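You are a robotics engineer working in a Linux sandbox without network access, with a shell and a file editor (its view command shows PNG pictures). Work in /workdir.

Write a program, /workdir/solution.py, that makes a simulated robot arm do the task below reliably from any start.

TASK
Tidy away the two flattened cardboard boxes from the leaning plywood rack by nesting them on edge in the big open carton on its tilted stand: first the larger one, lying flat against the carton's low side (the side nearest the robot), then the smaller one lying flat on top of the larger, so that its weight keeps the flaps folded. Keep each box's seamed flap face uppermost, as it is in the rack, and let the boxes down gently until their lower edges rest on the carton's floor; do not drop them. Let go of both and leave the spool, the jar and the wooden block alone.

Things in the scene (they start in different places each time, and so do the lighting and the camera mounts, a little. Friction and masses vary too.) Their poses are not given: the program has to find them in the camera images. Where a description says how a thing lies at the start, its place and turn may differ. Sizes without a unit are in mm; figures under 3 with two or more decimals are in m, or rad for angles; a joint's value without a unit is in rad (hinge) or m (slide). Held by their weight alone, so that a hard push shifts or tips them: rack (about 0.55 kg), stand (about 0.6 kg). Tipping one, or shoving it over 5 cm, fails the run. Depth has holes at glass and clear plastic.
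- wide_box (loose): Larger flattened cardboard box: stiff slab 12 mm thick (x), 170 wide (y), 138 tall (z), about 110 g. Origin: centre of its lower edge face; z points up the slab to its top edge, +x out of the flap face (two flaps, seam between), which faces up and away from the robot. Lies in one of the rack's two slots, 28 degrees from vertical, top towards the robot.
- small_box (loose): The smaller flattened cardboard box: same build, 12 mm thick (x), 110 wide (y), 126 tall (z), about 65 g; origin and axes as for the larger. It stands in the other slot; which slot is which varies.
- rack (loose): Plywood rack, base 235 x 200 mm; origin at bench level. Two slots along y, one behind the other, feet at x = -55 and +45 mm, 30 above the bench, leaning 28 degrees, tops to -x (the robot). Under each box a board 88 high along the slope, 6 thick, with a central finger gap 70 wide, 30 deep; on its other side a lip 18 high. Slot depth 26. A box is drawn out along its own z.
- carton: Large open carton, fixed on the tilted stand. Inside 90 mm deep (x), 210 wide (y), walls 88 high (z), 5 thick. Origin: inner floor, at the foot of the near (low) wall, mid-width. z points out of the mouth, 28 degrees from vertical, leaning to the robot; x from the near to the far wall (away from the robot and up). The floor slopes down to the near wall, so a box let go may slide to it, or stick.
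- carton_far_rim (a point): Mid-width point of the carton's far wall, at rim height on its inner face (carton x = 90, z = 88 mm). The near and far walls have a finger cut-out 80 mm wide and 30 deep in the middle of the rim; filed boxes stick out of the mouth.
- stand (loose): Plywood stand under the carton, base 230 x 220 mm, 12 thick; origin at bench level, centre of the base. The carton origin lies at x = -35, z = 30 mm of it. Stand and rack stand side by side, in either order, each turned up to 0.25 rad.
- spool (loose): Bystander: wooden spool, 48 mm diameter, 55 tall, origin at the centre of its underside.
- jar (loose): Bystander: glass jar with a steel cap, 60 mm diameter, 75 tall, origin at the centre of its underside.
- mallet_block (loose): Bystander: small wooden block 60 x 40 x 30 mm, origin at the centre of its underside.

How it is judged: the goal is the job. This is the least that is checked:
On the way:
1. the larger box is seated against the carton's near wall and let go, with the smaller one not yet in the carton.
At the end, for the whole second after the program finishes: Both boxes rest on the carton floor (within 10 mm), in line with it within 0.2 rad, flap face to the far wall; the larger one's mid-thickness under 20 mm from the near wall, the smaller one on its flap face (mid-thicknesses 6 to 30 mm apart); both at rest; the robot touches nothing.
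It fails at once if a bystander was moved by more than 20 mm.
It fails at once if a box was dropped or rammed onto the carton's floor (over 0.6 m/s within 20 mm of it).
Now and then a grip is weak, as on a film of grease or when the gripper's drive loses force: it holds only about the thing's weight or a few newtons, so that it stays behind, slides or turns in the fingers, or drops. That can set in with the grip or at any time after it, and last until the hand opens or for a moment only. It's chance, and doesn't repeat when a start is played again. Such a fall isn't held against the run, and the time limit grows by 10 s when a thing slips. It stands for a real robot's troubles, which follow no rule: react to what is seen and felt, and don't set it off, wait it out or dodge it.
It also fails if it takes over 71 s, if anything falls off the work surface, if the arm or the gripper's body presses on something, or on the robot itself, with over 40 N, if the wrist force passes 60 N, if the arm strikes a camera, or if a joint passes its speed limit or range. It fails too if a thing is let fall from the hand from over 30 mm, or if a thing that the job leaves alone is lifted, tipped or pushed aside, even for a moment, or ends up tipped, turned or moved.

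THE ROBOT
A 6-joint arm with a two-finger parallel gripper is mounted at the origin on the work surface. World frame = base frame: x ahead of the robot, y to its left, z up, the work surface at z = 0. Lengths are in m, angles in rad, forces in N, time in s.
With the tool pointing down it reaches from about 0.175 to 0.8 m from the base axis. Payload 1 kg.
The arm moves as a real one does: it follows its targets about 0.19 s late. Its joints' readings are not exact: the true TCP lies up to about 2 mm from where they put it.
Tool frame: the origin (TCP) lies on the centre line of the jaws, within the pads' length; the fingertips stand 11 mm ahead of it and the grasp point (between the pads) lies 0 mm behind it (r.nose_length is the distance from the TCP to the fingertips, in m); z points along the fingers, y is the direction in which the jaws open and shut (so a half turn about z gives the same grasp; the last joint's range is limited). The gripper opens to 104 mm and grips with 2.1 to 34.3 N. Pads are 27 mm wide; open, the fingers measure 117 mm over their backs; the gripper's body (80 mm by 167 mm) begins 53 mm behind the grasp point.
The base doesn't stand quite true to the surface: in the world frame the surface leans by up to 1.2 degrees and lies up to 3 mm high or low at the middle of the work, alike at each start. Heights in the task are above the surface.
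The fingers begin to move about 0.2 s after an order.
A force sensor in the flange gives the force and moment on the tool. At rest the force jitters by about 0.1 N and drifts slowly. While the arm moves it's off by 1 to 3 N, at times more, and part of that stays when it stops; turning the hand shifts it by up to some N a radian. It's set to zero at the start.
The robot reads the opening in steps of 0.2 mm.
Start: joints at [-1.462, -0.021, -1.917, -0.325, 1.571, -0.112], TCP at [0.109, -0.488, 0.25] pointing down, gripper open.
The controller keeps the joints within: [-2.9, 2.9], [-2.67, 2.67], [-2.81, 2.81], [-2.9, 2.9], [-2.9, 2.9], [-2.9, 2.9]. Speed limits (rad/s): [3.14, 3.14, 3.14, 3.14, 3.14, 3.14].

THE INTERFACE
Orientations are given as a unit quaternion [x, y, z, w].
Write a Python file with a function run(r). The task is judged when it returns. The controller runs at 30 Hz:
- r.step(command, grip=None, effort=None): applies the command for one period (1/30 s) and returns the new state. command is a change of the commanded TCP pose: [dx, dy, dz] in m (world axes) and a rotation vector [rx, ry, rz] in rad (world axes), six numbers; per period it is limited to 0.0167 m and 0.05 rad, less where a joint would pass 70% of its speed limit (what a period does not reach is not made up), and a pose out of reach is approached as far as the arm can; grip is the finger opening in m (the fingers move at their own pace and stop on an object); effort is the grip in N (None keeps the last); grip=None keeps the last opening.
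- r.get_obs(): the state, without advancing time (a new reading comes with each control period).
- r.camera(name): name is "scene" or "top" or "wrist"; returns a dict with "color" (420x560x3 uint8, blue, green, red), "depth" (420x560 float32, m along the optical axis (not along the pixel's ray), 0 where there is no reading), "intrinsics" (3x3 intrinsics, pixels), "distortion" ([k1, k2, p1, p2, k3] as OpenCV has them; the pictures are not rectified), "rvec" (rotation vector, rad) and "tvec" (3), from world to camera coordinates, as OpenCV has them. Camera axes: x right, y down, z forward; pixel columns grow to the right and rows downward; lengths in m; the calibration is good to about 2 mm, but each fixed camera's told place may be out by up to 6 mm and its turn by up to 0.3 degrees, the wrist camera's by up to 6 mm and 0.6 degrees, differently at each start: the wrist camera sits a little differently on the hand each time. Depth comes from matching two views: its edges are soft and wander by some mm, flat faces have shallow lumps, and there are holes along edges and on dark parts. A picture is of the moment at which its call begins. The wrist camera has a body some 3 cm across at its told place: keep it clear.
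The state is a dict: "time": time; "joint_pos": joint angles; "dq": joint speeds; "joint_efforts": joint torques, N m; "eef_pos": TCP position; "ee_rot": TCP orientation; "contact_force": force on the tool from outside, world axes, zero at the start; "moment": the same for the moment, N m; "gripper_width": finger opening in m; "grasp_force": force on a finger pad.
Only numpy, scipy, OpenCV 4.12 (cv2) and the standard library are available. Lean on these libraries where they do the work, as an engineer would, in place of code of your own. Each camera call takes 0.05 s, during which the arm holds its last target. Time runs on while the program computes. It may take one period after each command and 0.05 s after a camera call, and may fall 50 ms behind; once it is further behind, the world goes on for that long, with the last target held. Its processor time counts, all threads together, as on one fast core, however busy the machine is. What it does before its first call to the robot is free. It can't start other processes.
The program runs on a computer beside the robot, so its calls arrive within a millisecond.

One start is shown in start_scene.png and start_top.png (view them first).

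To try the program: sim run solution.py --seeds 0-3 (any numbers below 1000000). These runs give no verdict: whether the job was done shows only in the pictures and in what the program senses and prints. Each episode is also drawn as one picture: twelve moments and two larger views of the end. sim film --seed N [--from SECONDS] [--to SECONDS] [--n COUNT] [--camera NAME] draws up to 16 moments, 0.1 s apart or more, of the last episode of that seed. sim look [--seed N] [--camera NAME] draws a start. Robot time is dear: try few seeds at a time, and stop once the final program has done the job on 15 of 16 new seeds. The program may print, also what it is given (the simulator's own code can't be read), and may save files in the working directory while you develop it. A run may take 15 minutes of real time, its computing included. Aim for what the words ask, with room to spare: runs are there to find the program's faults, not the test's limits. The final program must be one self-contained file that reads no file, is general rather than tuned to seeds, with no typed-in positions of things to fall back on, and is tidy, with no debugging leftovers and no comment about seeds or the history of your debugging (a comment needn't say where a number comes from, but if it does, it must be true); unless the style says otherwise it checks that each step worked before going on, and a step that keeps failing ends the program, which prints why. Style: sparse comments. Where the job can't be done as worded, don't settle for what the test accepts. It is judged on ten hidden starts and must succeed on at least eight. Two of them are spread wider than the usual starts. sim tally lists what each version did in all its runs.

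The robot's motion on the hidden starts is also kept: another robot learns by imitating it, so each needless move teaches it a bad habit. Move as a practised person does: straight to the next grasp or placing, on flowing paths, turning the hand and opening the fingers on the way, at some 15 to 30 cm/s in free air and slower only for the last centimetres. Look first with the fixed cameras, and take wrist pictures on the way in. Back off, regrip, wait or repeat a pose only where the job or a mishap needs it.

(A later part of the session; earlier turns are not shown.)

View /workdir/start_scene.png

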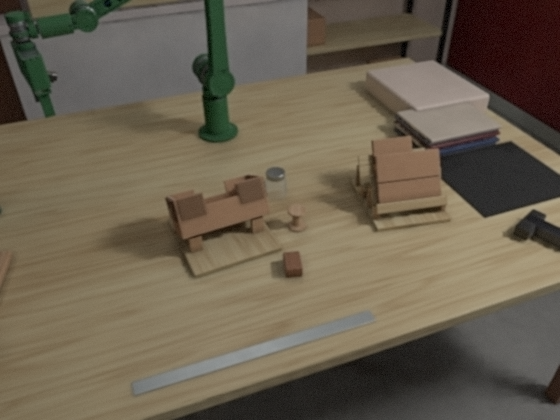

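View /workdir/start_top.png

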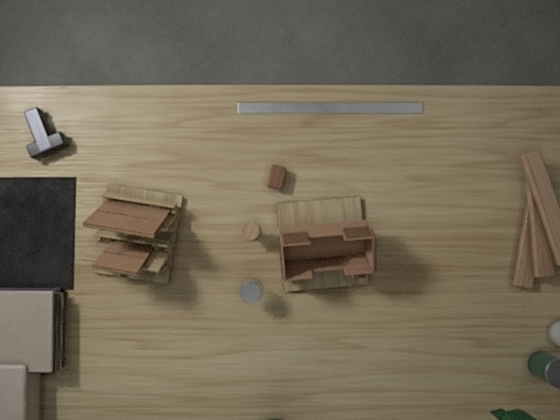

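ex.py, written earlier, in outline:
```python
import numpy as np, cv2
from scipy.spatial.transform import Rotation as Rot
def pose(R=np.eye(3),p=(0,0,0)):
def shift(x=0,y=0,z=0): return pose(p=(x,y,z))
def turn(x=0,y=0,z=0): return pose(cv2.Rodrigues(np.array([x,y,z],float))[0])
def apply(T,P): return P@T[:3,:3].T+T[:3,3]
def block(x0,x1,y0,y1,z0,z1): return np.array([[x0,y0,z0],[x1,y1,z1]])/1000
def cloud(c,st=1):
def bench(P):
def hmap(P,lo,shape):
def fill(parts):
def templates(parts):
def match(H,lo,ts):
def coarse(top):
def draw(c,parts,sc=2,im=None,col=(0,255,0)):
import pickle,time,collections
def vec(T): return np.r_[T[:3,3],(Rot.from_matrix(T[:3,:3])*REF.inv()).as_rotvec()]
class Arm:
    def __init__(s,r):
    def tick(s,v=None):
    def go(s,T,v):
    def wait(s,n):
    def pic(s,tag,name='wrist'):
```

```bash
cd /workdir; cat > v3.py <<'E'
import pickle,sys,glob
from ex import *
np.set_printoptions(precision=1,suppress=True,linewidth=200)
ims=[]
for f in sorted(glob.glob('data/e*')):
    d=pickle.load(open(f,'rb'));C=d['S']@CIS
    print(f,[(p['tag'],round(p['obs']['time'],2)) for p in d['pics']])
    if '632' in f:
      for i,l in enumerate(d['log']):
        if i%5 and not 14.6<l['time']<16.3: continue
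        T=vec(pose(Rot.from_quat(l['ee_rot']).as_matrix(),l['eef_pos']))
        print('%.2f'%l['time'],apply(inv(C),l['eef_pos'])*1e3,(T-l['cmd'])*1e3,'F',l['contact_force']@C[:3,:3],'M',l['moment']@C[:3,:3]*100,'%.1f %.1f'%(l['gripper_width']*1e3,l['grasp_force']))
    row=[]
    for p in d['pics']:
        o=p['obs'];T=pose(Rot.from_quat(o['ee_rot']).as_matrix(),o['eef_pos'])
        cam=inv(T)@inv(pose(cv2.Rodrigues(np.array(p['rvec']))[0],p['tvec']))
        print(p['tag'],cam[:3,3]*1e3,Rot.from_matrix(cam[:3,:3]).as_rotvec()*1e3)
        if p['tag'] in('start','w270','lifted'):
            P=apply(inv(T),cloud(p))*1e3;P=P[P[:,2]<30]
            im=np.full((500,1000,3),255,np.uint8)
            for k in range(-100,101,10):
                cv2.line(im,(500+k*5,0),(500+k*5,500),(200,200,200) if k else (0,0,0));cv2.line(im,(0,400+k*5),(1000,400+k*5),(200,200,200) if k else (0,0,0))
            col=cv2.applyColorMap(np.clip((P[:,0]+20)*4,0,255).astype(np.uint8)[:,None],cv2.COLORMAP_TURBO)[:,0]
            u=(500+P[:,1]*5).astype(int);v=(400+P[:,2]*5).astype(int);k=(u>=0)&(u<1000)&(v>=0)&(v<500);im[v[k],u[k]]=col[k];row.append(im)
    ims.append(np.vstack(row))
cv2.imwrite('pics/a.png',np.hstack(ims))
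E
python3 v3.py
```

View /workdir/pics/a.png

```text
data/e0.596_0.278.pkl [('start', 0.0), ('top', 0.05), ('moving', 2.19), ('w270', 2.91), ('w200', 3.92), ('w125', 5.41), ('held', 6.46), ('lifting', 7.44), ('lifted', 8.16), ('sc', 8.21), ('moving', 10.46), ('c260', 11.18), ('c190', 12.39), ('c145', 13.57), ('down', 16.02), ('open', 17.07), ('after', 18.56)]
start [  79.4   20.2 -136.7] [-237.2 -236.7 1558.1]
top [ -368.8  -466.3 -1015.9] [ 94.3   3.  243.3]
moving [  79.4   20.2 -136.7] [-237.2 -236.7 1558.1]
w270 [  79.4   20.2 -136.7] [-237.2 -236.7 1558.1]
w200 [  79.5   20.2 -136.7] [-237.2 -236.7 1558.1]
w125 [  79.4   20.2 -136.7] [-237.2 -236.7 1558.1]
held [  79.5   20.2 -136.7] [-237.2 -236.7 1558.1]
lifting [  79.5   20.2 -136.8] [-237.2 -236.6 1558.1]
lifted [  79.4   20.2 -136.7] [-237.2 -236.7 1558.1]
sc [  306.1 -1080.6   -67.5] [  176.1 -1650.8 -1952.7]
moving [  79.4   20.2 -136.7] [-237.2 -236.7 1558.1]
c260 [  79.5   20.2 -136.7] [-237.2 -236.7 1558.1]
c190 [  79.5   20.2 -136.7] [-237.2 -236.7 1558.1]
c145 [  79.4   20.2 -136.7] [-237.2 -236.7 1558.1]
down [  79.4   20.2 -136.7] [-237.2 -236.7 1558.1]
open [  79.4   20.2 -136.7] [-237.2 -236.7 1558.1]
after [  79.4   20.2 -136.7] [-237.2 -236.6 1558.1]
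data/e0.632_-0.250.pkl [('start', 0.0), ('top', 0.05), ('moving', 3.27), ('w270', 3.99), ('w200', 5.01), ('w125', 6.49), ('held', 7.54), ('lifting', 8.53), ('lifted', 9.24), ('sc', 9.29), ('moving', 11.28), ('c260', 11.99), ('c190', 13.21), ('c145', 14.39), ('down', 16.54), ('open', 17.59), ('after', 19.01)]
0.21 [-347.6 -169.4  433.5] [-0.4 -0.9 -0.   0.   0.6  0.5] F [ 0.  -0.   0.1] M [ 0.8  1.3 -0.9] 103.7 0.0
0.38 [-346.6 -168.1  435.1] [ -9.4 -18.3   1.2  -4.1  12.5   7. ] F [-0.1  0.   0.7] M [-3.  -0.2  1. ] 103.7 0.0
0.54 [-338.4 -151.5  431.3] [-19.6 -37.    0.4  -4.4  28.7  16.8] F [-1.9 -0.7 -0.3] M [-4.9  9.9  1.5] 68.0 0.0
0.71 [-320.3 -121.5  423.2] [-21.4 -42.1   0.7  -4.8  31.8  20.5] F [-1.  -0.4  0.8] M [-0.   3.1 -0.2] 50.6 0.0
0.88 [-300.4  -87.6  414. ] [-21.4 -43.    0.9  -5.3  32.6  21.4] F [-0.5 -0.  -0.3] M [1.2 2.7 0.8] 50.1 0.0
1.04 [-280.   -52.9  404.3] [-21.  -43.    0.9  -5.7  32.8  22.4] F [0.2 0.3 0.3] M [ 0.9  5.9 -1. ] 49.9 0.0
1.21 [-259.6  -18.   394.6] [-20.5 -42.8   0.9  -6.1  32.7  23.4] F [ 0.7  0.3 -0.8] M [-1.3  4.6 -1.8] 49.9 0.0
1.38 [-239.4   16.9  385. ] [-20.3 -42.8   0.9  -6.5  32.7  23.8] F [-0.3  0.6 -1.2] M [-0.2  6.6 -1. ] 49.9 0.0
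1.54 [-219.5   51.6  375.5] [-20.3 -42.9   0.8  -7.   32.6  23.3] F [ 0.1  0.2 -0.3] M [-0.6  7.2 -0.8] 49.9 0.0
1.71 [-200.    85.9  366.1] [-20.7 -43.4   0.6  -7.5  32.6  21.3] F [ 1.  -0.2 -0.6] M [ 0.6  7.5 -0.5] 49.9 0.0
1.88 [-180.2  120.6  356.3] [-20.7 -43.6   0.3  -6.9  33.   20.8] F [ 0.9 -0.6 -0.5] M [ 0.7  8.7 -1.6] 49.9 0.0
2.04 [-160.1  155.2  346.6] [-20.5 -43.7   0.2  -6.8  32.5  20.8] F [ 1.3 -0.3 -1. ] M [ 1.3  8.4 -1.3] 49.9 0.0
2.21 [-140.   189.7  337.1] [-20.4 -44.    0.1  -6.9  32.5  21. ] F [-0.6 -0.3  0.7] M [ 1.3 12.2 -1.1] 49.9 0.0
2.38 [-119.7  224.8  327.9] [-20.3 -43.7   0.6  -7.2  31.1  22.9] F [ 0.1 -0.6  0.3] M [ 1.9 11.8 -2.1] 49.9 0.0
2.54 [-99.7 260.3 318.3] [-20.2 -43.    0.5  -6.2  30.9  25.4] F [ 0.2 -0.5  0.6] M [ 2.1 10.8 -1.3] 49.9 0.0
2.71 [-81.3 295.1 307.6] [-21.1 -43.   -1.4  -5.2  34.5  25.3] F [ 0.9 -0.2 -1. ] M [ 2.7 12.2 -2. ] 49.9 0.0
2.88 [-61.3 330.5 298.4] [-21.3 -42.5  -1.1  -1.5  34.4  26. ] F [ 1.7 -0.7 -0.6] M [ 6.5 11.4 -1.8] 49.9 0.0
3.04 [-41.4 365.2 289.3] [-21.5 -42.6  -0.9  -1.7  34.5  25.8] F [ 1.9 -0.4  0.8] M [ 2.  13.6 -0.8] 49.9 0.0
3.21 [-21.5 400.  280.1] [-21.6 -42.7  -0.6  -1.5  34.6  25.7] F [ 1.2 -1.6 -0. ] M [ 1.9 14.6 -0.9] 49.9 0.0
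3.42 [  2.1 441.9 268.9] [-15.9 -29.6  -0.1  -1.5  25.8  18.7] F [ 1.5 -1.1  0.4] M [ 2.3 16.1 -2.8] 49.9 0.0
3.59 [ 14.7 464.7 262.8] [ -9.2 -14.6   0.3  -1.7  15.4  10.2] F [ 1.8 -0.2 -0.3] M [ 6.1 13.5 -1.9] 49.9 0.0
3.76 [ 20.9 474.9 259.8] [-3.6 -3.7  0.8 -2.8  6.   1.7] F [ 1.9 -0.8 -0.1] M [ 4.  17.4 -2.8] 49.9 0.0
3.92 [ 22.6 476.7 259. ] [-1.9 -1.6  0.8 -3.7  3.5 -1.8] F [ 1.5 -0.9  0.1] M [ 2.2 16.1 -2. ] 49.9 0.0
4.14 [ 23.2 476.9 258.6] [-3.9 -0.9  6.  -3.9  2.5 -3.1] F [ 1.5 -1.   0.3] M [ 2.5 16.9 -1.9] 49.9 0.0
4.31 [ 25.  476.7 252.2] [-12.8   1.6  26.9  -1.9  -2.1  -3. ] F [ 1.7 -0.9  0.1] M [ 3.7 15.4 -2. ] 49.9 0.0
4.47 [ 24.6 473.4 226.5] [-14.2   2.2  29.9  -2.6  -0.8  -2.8] F [ 2.  -0.1 -0.5] M [ 2.6 15.  -1.8] 49.9 0.0
4.64 [ 23.5 469.  201. ] [-5.5 -0.2 11.9 -4.3  1.8 -4.3] F [ 2.1 -1.1 -0.8] M [ 1.7 17.7 -2.5] 49.9 0.0
4.81 [ 23.1 466.8 191.8] [-1.3 -1.8  3.6 -4.3  1.4 -5.7] F [ 1.6 -1.1  0.1] M [ 2.8 17.  -1.9] 49.9 0.0
4.97 [ 22.4 468.  190.2] [-1.3 -0.6  1.8 -3.4  1.4 -2.4] F [ 1.5 -1.1 -0.3] M [ 2.5 18.1 -1.3] 49.9 0.0
5.19 [ 22.  468.3 189.5] [-3.4  0.   4.5 -3.1  1.8 -1.6] F [ 1.7 -1.6  0.6] M [-0.2 14.8 -2. ] 49.9 0.0
5.36 [ 21.8 466.9 184.4] [-8.1  0.1 11.8 -4.1  2.5 -2.4] F [ 2.2 -0.6  0.9] M [ 3.3 14.5 -1.6] 49.9 0.0
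5.53 [ 21.3 464.5 171.6] [-10.5  -0.   14.3  -5.2   4.6  -2.9] F [ 2.1 -1.3  0.8] M [ 1.8 15.3 -1.7] 49.9 0.0
5.69 [ 22.3 462.1 156.4] [-10.6  -0.   15.3  -5.    4.2  -3.3] F [ 2.1 -1.1  0.6] M [ 2.7 15.3 -2.3] 49.9 0.0
5.86 [ 22.8 459.6 140.4] [-10.5  -0.1  15.1  -5.1   4.2  -3.3] F [ 2.3 -1.1  0.1] M [ 3.1 14.2 -1.7] 49.9 0.0
6.03 [ 23.2 457.3 125.6] [-7.1 -0.7  9.2 -5.2  4.5 -3.4] F [ 1.9 -0.3  0.4] M [ 4.  17.  -1.1] 49.9 0.0
6.19 [ 23.9 456.1 117.5] [-2.8 -1.2  2.7 -4.8  3.7 -3.4] F [ 2.  -1.3 -0. ] M [ 2.8 15.3 -3.1] 49.9 0.0
6.36 [ 24.4 455.9 115.6] [-1.5 -1.2  1.3 -4.2  2.5 -3.4] F [ 2.1 -0.7 -0.1] M [ 4.3 15.8 -1.2] 49.9 0.0
6.58 [ 24.5 455.9 115.3] [-1.2 -1.2  1.  -4.   2.3 -3.3] F [ 1.9 -0.8  0.2] M [ 2.7 14.9 -2.9] 49.9 0.0
6.74 [ 24.4 455.9 115.2] [-1.2 -1.2  0.9 -4.1  2.4 -3.3] F [ 2.  -0.5  0.2] M [ 4.  15.4 -2.8] 49.9 0.0
6.91 [ 24.4 455.9 115.1] [-1.2 -1.2  0.8 -4.   2.6 -3.3] F [ 1.7 -0.1  0.6] M [ 4.2 14.2 -1.9] 14.2 0.8
7.08 [ 24.3 456.2 115.1] [-1.3 -0.9  0.7 -2.9  3.3 -2.4] F [ 0.1 -0.2  2.5] M [ 3.7 57.9 -9.4] 12.0 19.9
7.24 [ 24.3 456.2 115.1] [-1.3 -0.9  0.7 -2.9  3.2 -2.5] F [ 0.4 -0.1  2.3] M [ 6.3 56.6 -8.4] 12.0 19.9
7.41 [ 24.3 456.2 115.1] [-1.3 -0.9  0.7 -2.9  3.2 -2.5] F [ 0.2 -0.4  2.5] M [ 5.9 55.3 -8.7] 12.0 19.9
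7.62 [ 24.3 456.1 115.1] [-1.1 -1.   0.2 -2.9  3.3 -2.5] F [ 0.2 -0.2  2.2] M [ 6.8 55.9 -8.8] 12.0 19.9
7.79 [ 24.1 455.8 115.8] [ 4.1 -2.3 -9.9 -4.6  5.3 -3.3] F [ 1.4 -0.4 -1.8] M [ 7.1 28.6 -2.6] 11.8 19.8
7.96 [ 25.3 454.8 127.4] [ 10.7  -5.6 -19.9  -6.5   4.2  -8.4] F [ 1.1 -1.6 -1.5] M [-0.9 27.8 -4. ] 11.8 19.8
8.12 [ 25.9 459.2 148.5] [ 12.   -4.4 -22.2  -4.8   3.2  -6. ] F [ 1.  -0.6 -0.8] M [ 6.  29.1 -3.2] 11.8 19.8
8.29 [ 26.2 463.8 172.1] [ 11.9  -3.1 -22.5  -4.    2.7  -3.5] F [ 1.7 -1.3 -1.6] M [ 3.4 29.3 -3.3] 11.8 19.8
8.46 [ 26.7 467.2 195.9] [ 11.9  -3.  -22.5  -3.7   2.7  -3.5] F [ 1.3 -0.9 -1.1] M [ 5.2 29.7 -3.4] 11.8 19.8
8.68 [ 25.7 471.  223.6] [  7.1  -2.8 -16.7  -4.8   4.9  -3. ] F [ 1.4 -1.4 -1.8] M [ 6.4 27.4 -2.3] 11.8 19.8
8.84 [ 25.7 473.1 238.8] [ 2.6 -2.2 -8.5 -4.9  5.  -3. ] F [ 1.1 -0.7 -1.1] M [ 4.5 30.1 -3.1] 11.8 19.8
9.01 [ 26.4 474.1 246.4] [-0.5 -1.6 -1.5 -4.5  3.7 -3.2] F [ 1.1 -1.2 -0.7] M [ 3.2 30.  -3.8] 11.8 19.8
9.18 [ 26.5 474.4 248.1] [-1.2 -1.4 -0.  -4.6  3.6 -3.2] F [ 1.2 -1.  -1.1] M [ 5.8 29.1 -3.3] 11.8 19.8
9.44 [ 26.7 474.5 248.7] [-2.   4.8  0.6 -5.2  3.  -7.1] F [ 1.2 -0.7 -0.9] M [ 5.  30.1 -4.3] 11.8 19.8
9.61 [ 28.2 466.9 250.1] [ -3.9  27.9   2.   -6.9   0.7 -19.2] F [ 2.4 -0.6 -0.7] M [12.6 27.2 -3.7] 11.8 19.8
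9.78 [ 28.4 439.  250.4] [ -5.1  41.    1.5  -9.9   1.7 -28.1] F [ 1.4 -0.4 -1.3] M [ 7.1 28.1 -2.8] 11.8 19.8
9.94 [ 28.9 400.6 251.3] [ -5.   43.5   1.5 -11.3   2.1 -30.8] F [ 0.8  0.3 -1.8] M [ 7.2 29.2 -2.4] 11.8 19.8
10.11 [ 29.2 359.9 252.3] [ -5.   43.9   1.5 -12.1   2.3 -31.5] F [ 1.  -0.6 -1.1] M [ 5.5 30.2 -4.2] 11.8 19.8
10.28 [ 29.3 318.9 253.3] [ -5.   43.9   1.4 -12.9   2.4 -31.6] F [ 0.3 -1.  -0.5] M [ 3.2 28.8 -1.7] 11.8 19.8
10.44 [ 28.6 277.3 254.5] [ -5.8  43.2   1.  -17.2   2.4 -32.5] F [ 0.6  1.  -0.5] M [ 2.1 31.8 -1.9] 11.8 19.8
10.61 [ 28.3 236.7 255.5] [ -6.2  43.5   0.7 -17.3   3.5 -32.2] F [ 1.2 -1.  -1. ] M [ 4.5 29.8 -2.1] 11.8 19.8
10.78 [ 28.4 195.8 256.6] [ -6.3  43.6   0.7 -17.8   4.  -32.2] F [ 0.1 -0.8  0.4] M [ 3.6 31.  -0.8] 11.8 19.8
10.94 [ 28.6 154.9 257.7] [ -6.4  43.7   0.7 -18.2   4.6 -32.1] F [ 0.8 -0.6 -1.3] M [ 1.6 32.  -0. ] 11.8 19.8
11.11 [ 28.8 113.9 258.9] [ -6.4  43.7   0.8 -18.5   5.2 -32. ] F [ 0.  -0.8 -1.1] M [ 1.  32.3 -0.4] 11.8 19.8
11.28 [ 29.   72.9 260.1] [ -6.5  43.8   0.9 -18.6   5.8 -31.9] F [-0.3  0.1 -0. ] M [ 0.1 34.6 -0.4] 11.8 19.8
11.49 [ 27.8  26.9 262. ] [ -5.8  23.3   1.1 -17.1   6.  -24.7] F [-0.6  0.5 -1.6] M [-1.9 34.8 -0.1] 11.8 19.8
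11.66 [ 27.8   5.4 262.6] [ -3.8   4.9   1.3 -12.3   4.6 -13.2] F [ 0.6 -0.6 -0.2] M [-2.3 31.6  0.5] 11.8 19.8
11.82 [ 28.5  -0.4 262. ] [-2.2 -0.6  1.  -7.6  3.2 -6.4] F [ 0.3  0.1 -0.5] M [-0.4 32.6  0.3] 11.8 19.8
11.99 [ 29.2  -0.6 261.4] [-1.3 -0.8  0.9 -5.5  2.6 -3.1] F [ 0.4  0.1 -0.8] M [-1.9 32.7  0.7] 11.8 19.8
12.21 [ 30.    0.3 260.1] [-4.1 -0.3  7.8 -3.6  2.3  0.1] F [-0.1 -0.1 -0.1] M [-1.5 36.4  0.5] 11.8 19.8
12.38 [ 30.5  -2.1 252.9] [-10.2  -3.6  20.7  -6.9  -0.9  -3.1] F [0.  0.1 0.3] M [-1.  29.6  0.2] 11.8 19.8
12.54 [ 29.6  -3.1 233.7] [-12.8  -5.   23.9  -6.4   0.5  -5.3] F [0.4 0.4 0.2] M [-2.2 32.3 -0.1] 11.8 19.8
12.71 [ 30.   -1.8 211.3] [-8.9 -3.1 17.3 -4.7  1.2 -2.9] F [ 0.6 -0.1 -0.3] M [ 1.  30.5  2. ] 11.8 19.8
12.88 [ 29.5  -1.4 196.7] [-3.4 -1.9  5.6 -4.2  2.1 -3.2] F [-0.1 -0.1 -0.3] M [-3.4 33.3  0.4] 11.8 19.8
13.04 [ 29.5  -1.3 192.6] [-1.5 -1.5  2.  -4.8  1.5 -3.2] F [ 0.6 -0.3 -0.2] M [-2.  31.9  0.3] 11.8 19.8
13.21 [ 29.5  -1.3 191.9] [-1.2 -1.5  1.4 -5.   1.3 -3.2] F [ 0.5 -0.1 -0.1] M [-2.3 32.   1.1] 11.8 19.8
13.43 [ 29.3  -1.2 191.1] [-2.6 -1.6  6.6 -5.   1.2 -3.2] F [0.  0.3 0.3] M [-1.1 32.5  0.4] 11.8 19.8
13.59 [ 28.   -1.3 184.8] [-4.9 -2.  15.1 -5.1  1.2 -3.2] F [ 0.5 -0.3 -0.4] M [-2.4 31.2  0.7] 11.8 19.8
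13.76 [ 24.8  -1.2 171.3] [-5.7 -2.1 17.1 -4.4  2.1 -3.3] F [ 0.1  0.  -0.4] M [-0.2 32.9  0.7] 11.8 19.8
13.93 [ 21.4  -1.1 156.8] [-4.1 -1.7 10.6 -3.8  2.8 -3.4] F [-0.3 -0.7 -0.1] M [-1.8 34.7 -0.5] 11.8 19.8
14.09 [ 19.6  -1.  148.7] [-2.  -1.3  3.1 -3.9  2.6 -3.3] F [-0.1  0.1  0. ] M [-1.5 34.1  0.2] 11.8 19.8
14.26 [ 19.3  -1.1 146.9] [-1.4 -1.3  1.3 -4.4  2.  -3.3] F [ 0.   0.  -0.1] M [-0.6 32.2  1.1] 11.8 19.8
14.47 [ 19.2  -1.1 146.5] [-1.3 -1.3  0.9 -4.5  1.9 -3.3] F [ 0.2 -0.2 -0. ] M [-2.2 32.3  0.3] 11.8 19.8
14.61 [ 19.2  -1.1 146.4] [-1.6 -1.3  1.6 -4.5  1.9 -3.3] F [ 0.2 -0.3  0. ] M [-1.9 32.   0.7] 11.8 19.8
14.64 [ 19.2  -1.1 146.3] [-1.8 -1.3  1.9 -4.5  1.9 -3.3] F [-0.1 -0.4 -0.3] M [-3.2 31.9  0.6] 11.8 19.8
14.68 [ 19.1  -1.1 146.1] [-2.  -1.3  2.2 -4.5  2.  -3.3] F [ 0.2  0.  -0.4] M [-2.1 32.1  0.8] 11.8 19.8
14.71 [ 19.1  -1.  145.9] [-2.3 -1.3  2.5 -4.4  2.1 -3.4] F [ 0.  -0.  -0.2] M [-1.  32.7 -0.1] 11.8 19.8
14.74 [ 19.   -1.  145.6] [-2.5 -1.3  2.8 -4.2  2.2 -3.4] F [-0.  -0.2 -0.3] M [-1.4 33.7  0.3] 11.8 19.8
14.78 [ 18.9  -0.9 145.1] [-2.7 -1.3  3.  -4.1  2.4 -3.4] F [ 0.5  0.  -0.2] M [-0.2 32.5 -0.5] 11.8 19.8
14.81 [ 18.8  -0.9 144.7] [-2.9 -1.3  3.1 -3.9  2.6 -3.5] F [0.7 0.1 0.1] M [-1.2 30.9 -0.6] 11.8 19.8
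14.84 [ 18.6  -0.8 144.1] [-3.1 -1.2  3.1 -3.7  2.9 -3.5] F [-0.  -0.1 -0.2] M [-1.6 33.3  1. ] 11.8 19.8
14.88 [ 18.4  -0.7 143.4] [-3.3 -1.1  3.1 -3.5  3.2 -3.6] F [ 0.3 -0.5 -0.4] M [-3.  31.9  2.2] 11.8 19.8
14.91 [ 18.3  -0.6 142.7] [-3.5 -1.1  3.  -3.2  3.5 -3.6] F [-0.2 -0.4 -0.4] M [-2.6 33.4  0.6] 11.8 19.8
14.94 [ 18.2  -0.6 142.1] [-3.5 -1.1  3.1 -3.1  3.6 -3.7] F [ 0.  -0.2 -0.4] M [-0.6 33.4 -0.2] 11.8 19.8
14.97 [ 18.3  -0.6 141.5] [-3.5 -1.1  3.2 -3.2  3.5 -3.6] F [-0.   0.3 -0.3] M [-0.4 33.9  0.5] 11.8 19.8
15.01 [ 18.4  -0.7 140.9] [-3.4 -1.1  3.3 -3.4  3.3 -3.6] F [-0.1  0.1 -0. ] M [-1.5 31.8  0.7] 11.8 19.8
15.04 [ 18.5  -0.7 140.3] [-3.4 -1.2  3.5 -3.5  3.1 -3.5] F [-0.2 -0.1  0.1] M [-2.1 33.2  0.7] 11.8 19.8
15.07 [ 18.6  -0.8 139.7] [-3.3 -1.2  3.6 -3.7  2.9 -3.5] F [ 0.1 -0.2  0.4] M [-2.4 31.7  0.3] 11.8 19.8
15.11 [ 18.7  -0.8 139. ] [-3.3 -1.3  3.7 -3.8  2.7 -3.5] F [0.1 0.1 0.3] M [-2.4 32.6  0. ] 11.8 19.8
15.14 [ 18.8  -0.9 138.4] [-3.2 -1.3  3.8 -3.9  2.6 -3.4] F [-0.6  0.2  0.2] M [-2.  34.   0.5] 11.8 19.8
15.18 [ 18.9  -0.9 137.8] [-3.2 -1.4  3.9 -4.   2.5 -3.4] F [ 0.  -0.   0.2] M [-0.8 31.6  0.1] 11.8 19.8
15.21 [ 18.9  -1.  137.1] [-3.2 -1.4  3.9 -4.1  2.4 -3.4] F [ 0.1 -0.3  0.3] M [-2.9 33.1  0.2] 11.8 19.8
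15.24 [ 19.   -1.  136.4] [-3.1 -1.4  4.  -4.1  2.3 -3.3] F [ 0.5  0.1 -0.3] M [-1.4 32.2  0.4] 11.8 19.8
15.28 [ 19.   -1.  135.7] [-3.1 -1.4  4.  -4.2  2.3 -3.3] F [ 0.2 -0.2 -0.3] M [-1.4 32.3  1. ] 11.8 19.8
15.31 [ 19.1  -1.  135.1] [-3.1 -1.4  4.1 -4.2  2.2 -3.3] F [ 0.  -0.3 -0.3] M [-3.1 31.7 -0.1] 11.8 19.8
15.34 [ 19.1  -1.  134.4] [-3.1 -1.5  4.1 -4.3  2.2 -3.3] F [-0.3 -0.1 -0.5] M [-1.2 33.4 -0. ] 11.8 19.8
15.38 [ 19.1  -1.  133.7] [-3.1 -1.5  4.1 -4.3  2.1 -3.3] F [ 0.1 -0.5 -0.4] M [-3.8 33.5  0.7] 11.8 19.8
15.41 [ 19.1  -1.1 133. ] [-3.1 -1.5  4.1 -4.3  2.1 -3.3] F [-0.1 -0.3 -0.1] M [-0.4 33.6 -0.9] 11.8 19.8
15.44 [ 19.2  -1.1 132.4] [-3.  -1.5  4.2 -4.4  2.  -3.3] F [-0.  -0.1 -0.2] M [-1.7 34.6  0.1] 11.8 19.8
15.47 [ 19.2  -1.1 131.7] [-3.  -1.5  4.2 -4.4  2.  -3.3] F [-0.3 -0.1 -0.1] M [-0.8 35.1  1.4] 11.8 19.8
15.51 [ 19.2  -1.1 131. ] [-3.  -1.5  4.2 -4.4  2.  -3.3] F [-0.1 -0.2 -0.1] M [-0.2 33.2  1.2] 11.8 19.8
15.54 [ 19.2  -1.1 130.3] [-3.  -1.5  4.2 -4.4  2.  -3.3] F [-0.1 -0.5 -0.2] M [-3.9 34.   1.1] 11.8 19.8
15.57 [ 19.2  -1.1 129.6] [-3.  -1.5  4.2 -4.4  2.  -3.3] F [ 0.3 -0.7 -0.1] M [-3.2 33.1 -0.4] 11.8 19.8
15.61 [ 19.2  -1.1 128.9] [-3.  -1.5  4.2 -4.4  2.  -3.3] F [ 0.6 -0.1 -0.3] M [-0.9 31.1  0.1] 11.8 19.8
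15.64 [ 19.2  -1.1 128.2] [-3.  -1.5  4.2 -4.5  2.  -3.3] F [ 0.9 -0.2 -1. ] M [-0.2 32.   1.3] 11.8 19.8
15.68 [ 19.2  -1.1 127.5] [-3.  -1.5  4.2 -4.4  2.  -3.3] F [ 0.8  0.  -0.7] M [-1.6 32.1  2. ] 11.8 19.8
15.71 [ 19.2  -1.1 126.8] [-3.  -1.5  4.2 -4.4  1.9 -3.3] F [ 1.3  0.4 -0.2] M [ 0.9 29.1  0.6] 11.8 19.8
15.74 [ 19.3  -1.4 126.4] [-3.  -1.8  4.5 -5.4  1.3 -3.3] F [ 0.7 -0.1  1.4] M [ 2.7 38.3  3.9] 11.8 19.8
15.78 [ 19.3  -1.9 126. ] [-3.1 -2.4  4.8 -5.7  0.7 -3.8] F [-0.3  0.4  1.6] M [18.3 49.5  6. ] 11.8 19.9
15.81 [ 19.   -2.6 125.6] [-3.5 -3.1  4.9 -5.5  0.4 -5.1] F [-0.5  0.3  2.5] M [31.8 54.2  7.6] 11.8 20.0
15.84 [ 18.3  -3.4 125. ] [-4.  -4.   4.7 -5.7  1.  -6.8] F [-1.2  0.2  2.9] M [32.1 61.   9.1] 11.8 20.0
15.88 [ 18.4  -3.9 124.7] [-4.1 -4.5  5.  -8.1  0.9 -6.9] F [-0.9 -0.1  4.8] M [19.9 69.7 10.4] 11.8 20.0
15.91 [ 18.8  -3.9 124.3] [-3.8 -4.4  5.4 -7.8 -0.3 -7.6] F [-1.3  1.2  5.5] M [35.3 72.3  1.2] 11.8 20.0
15.94 [ 19.3  -3.8 123.8] [-3.4 -4.3  5.7 -7.3 -1.4 -9.3] F [-0.6  1.1  5.9] M [35.3 58.8  0.3] 11.8 20.0
15.97 [ 19.8  -3.7 123.5] [ -3.   -4.2   6.   -7.3  -2.5 -11. ] F [-0.7  1.2  7.2] M [36.  59.2 -1. ] 11.8 20.0
16.01 [ 20.3  -3.7 123.1] [ -2.6  -4.1   6.2  -7.9  -3.5 -10.5] F [-0.5  0.6  8.6] M [30.6 50.7 -8.6] 11.8 20.0
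16.04 [ 20.7  -3.7 122.7] [ -2.1  -4.1   6.4  -8.2  -4.5 -10.3] F [-0.1 -0.2  8.7] M [ 28.3  48.1 -12.1] 11.8 20.0
16.07 [ 21.1  -3.7 122.5] [ -1.7  -4.1   6.5  -8.5  -5.5 -10.1] F [-0.1  0.3  9.2] M [ 31.8  45.6 -13.4] 11.8 20.0
16.11 [ 21.5  -3.8 122.2] [-1.3 -4.   6.5 -8.8 -6.3 -9.9] F [-0.4  0.4  9.7] M [ 34.8  43.9 -12.8] 11.8 20.0
16.14 [ 21.8  -3.8 122. ] [-0.9 -4.   6.4 -9.  -7.1 -9.8] F [-0.2  0.5  9.9] M [ 36.2  44.4 -15.4] 11.8 20.0
16.18 [ 22.   -3.8 121.8] [-0.7 -4.   6.4 -9.1 -7.7 -9.6] F [-0.3  0.4 10.2] M [ 38.7  42.5 -15.4] 11.8 20.0
16.21 [ 22.2  -3.9 121.7] [-0.4 -4.   6.3 -9.2 -8.2 -9.5] F [-0.3  0.3 10.3] M [ 38.3  41.4 -16.6] 11.8 20.0
16.24 [ 22.4  -3.9 121.6] [-0.2 -4.   6.3 -9.4 -8.6 -9.4] F [-0.1  0.4 10.8] M [ 40.3  40.6 -16.7] 11.8 20.0
16.27 [ 22.5  -3.9 121.5] [-0.1 -4.1  6.3 -9.5 -8.9 -9.4] F [-0.   0.5 10.9] M [ 40.9  39.4 -16.1] 11.8 20.0
16.31 [ 22.6  -3.9 121.4] [-0.  -4.   6.3 -9.5 -9.1 -9.4] F [-0.3  0.3 11.1] M [ 42.7  41.1 -16.1] 11.8 20.0
16.48 [ 22.7  -4.  121.3] [ 0.2 -4.   6.3 -9.6 -9.5 -9.3] F [-0.3  0.7 11.1] M [ 43.3  40.8 -16.2] 11.8 20.0
16.69 [ 22.7  -4.  121.3] [ 0.2 -4.1  6.3 -9.6 -9.7 -9.3] F [-0.4  0.8 11. ] M [ 41.5  41.8 -16.7] 11.8 20.0
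16.86 [ 20.7  -2.9 118.8] [-0.5 -3.   3.1 -7.5 -2.  -5.1] F [0.6 0.  0.8] M [-0.2 26.6  0. ] 21.4 0.2
17.02 [ 20.   -1.8 117.4] [-0.6 -1.9  1.5 -5.8  0.2 -2.8] F [ 0.6 -0.6  1.4] M [-5.  22.6 -0.3] 29.8 0.2
17.19 [ 19.4  -1.3 116.9] [-0.9 -1.4  0.9 -4.8  1.5 -2.7] F [ 0.7 -0.3  1.1] M [-2.6 25.1  1.3] 29.9 0.2
17.36 [ 19.2  -1.1 116.7] [-1.1 -1.2  0.6 -4.4  2.1 -2.7] F [ 0.4 -0.7  1.1] M [-5.7 25.8 -0.4] 29.9 0.2
17.52 [ 19.1  -1.  116.6] [-1.2 -1.2  0.5 -4.2  2.3 -2.8] F [ 0.3 -0.8  1. ] M [-6.3 27.5 -1.4] 29.9 0.2
17.74 [ 19.   -1.  116.5] [ 0.5 -0.9 -3.  -3.9  2.7 -2.8] F [-0.1 -0.7  1.2] M [-5.3 25.8  0.2] 29.9 0.2
17.91 [ 18.3   0.6 119.7] [  7.    1.7 -16.9  -1.2   6.2  -1.3] F [ 0.5 -0.  -0.5] M [-3.3 24.5 -0.4] 29.9 0.2
18.07 [ 20.    1.3 137.2] [ 11.8   3.  -22.6  -2.1   3.9   1.1] F [0.6 0.7 0.1] M [-0.  25.1  0.5] 29.9 0.1
18.24 [ 20.6   0.8 161. ] [ 12.9   2.6 -23.2  -3.2   2.2   1. ] F [-0.7 -0.6  0.4] M [-0.4 20.7  0.2] 29.9 0.0
18.41 [ 20.7   0.6 185.7] [ 12.2   2.3 -21.7  -3.4   1.9   1. ] F [0.7 0.  1. ] M [ 1.1 20.2  0.4] 29.9 0.0
18.57 [ 21.    0.4 207.6] [  6.6   1.4 -10.5  -4.3   1.    1. ] F [0.9 0.2 1.3] M [-0.5 18.3  0.5] 29.9 0.0
18.74 [ 20.2  -0.1 218.2] [ 1.1  0.1 -1.5 -4.4  1.4 -0.6] F [ 0.5 -0.1  0.9] M [-0.6 22.3  0.2] 29.9 0.0
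18.91 [ 19.4  -0.6 220.5] [-0.7 -0.7  0.1 -3.9  2.3 -2.3] F [ 1.4 -0.6  0. ] M [-1.4 19.7  0.3] 29.9 0.0
start [  79.4   20.2 -136.7] [-237.2 -236.7 1558.1]
top [-354.7 -481.  -994.8] [ 84.2   6.  230.3]
moving [  79.4   20.2 -136.7] [-237.2 -236.7 1558.1]
w270 [  79.4   20.2 -136.7] [-237.2 -236.6 1558.1]
w200 [  79.5   20.2 -136.7] [-237.2 -236.6 1558.1]
w125 [  79.5   20.2 -136.7] [-237.2 -236.7 1558.1]
held [  79.5   20.2 -136.7] [-237.2 -236.7 1558.1]
lifting [  79.5   20.2 -136.7] [-237.2 -236.7 1558.1]
lifted [  79.4   20.2 -136.7] [-237.2 -236.7 1558.1]
sc [  334.4 -1261.3    -9.8] [   55.2 -1908.1 -2311.5]
moving [  79.4   20.2 -136.7] [-237.3 -236.7 1558.1]
c260 [  79.5   20.2 -136.7] [-237.2 -236.7 1558.1]
c190 [  79.4   20.2 -136.7] [-237.2 -236.7 1558.1]
c145 [  79.4   20.2 -136.7] [-237.2 -236.7 1558.1]
down [  79.5   20.2 -136.7] [-237.2 -236.7 1558.1]
open [  79.4   20.2 -136.7] [-237.2 -236.7 1558.1]
after [  79.4   20.2 -136.7] [-237.2 -236.7 1558.1]
```

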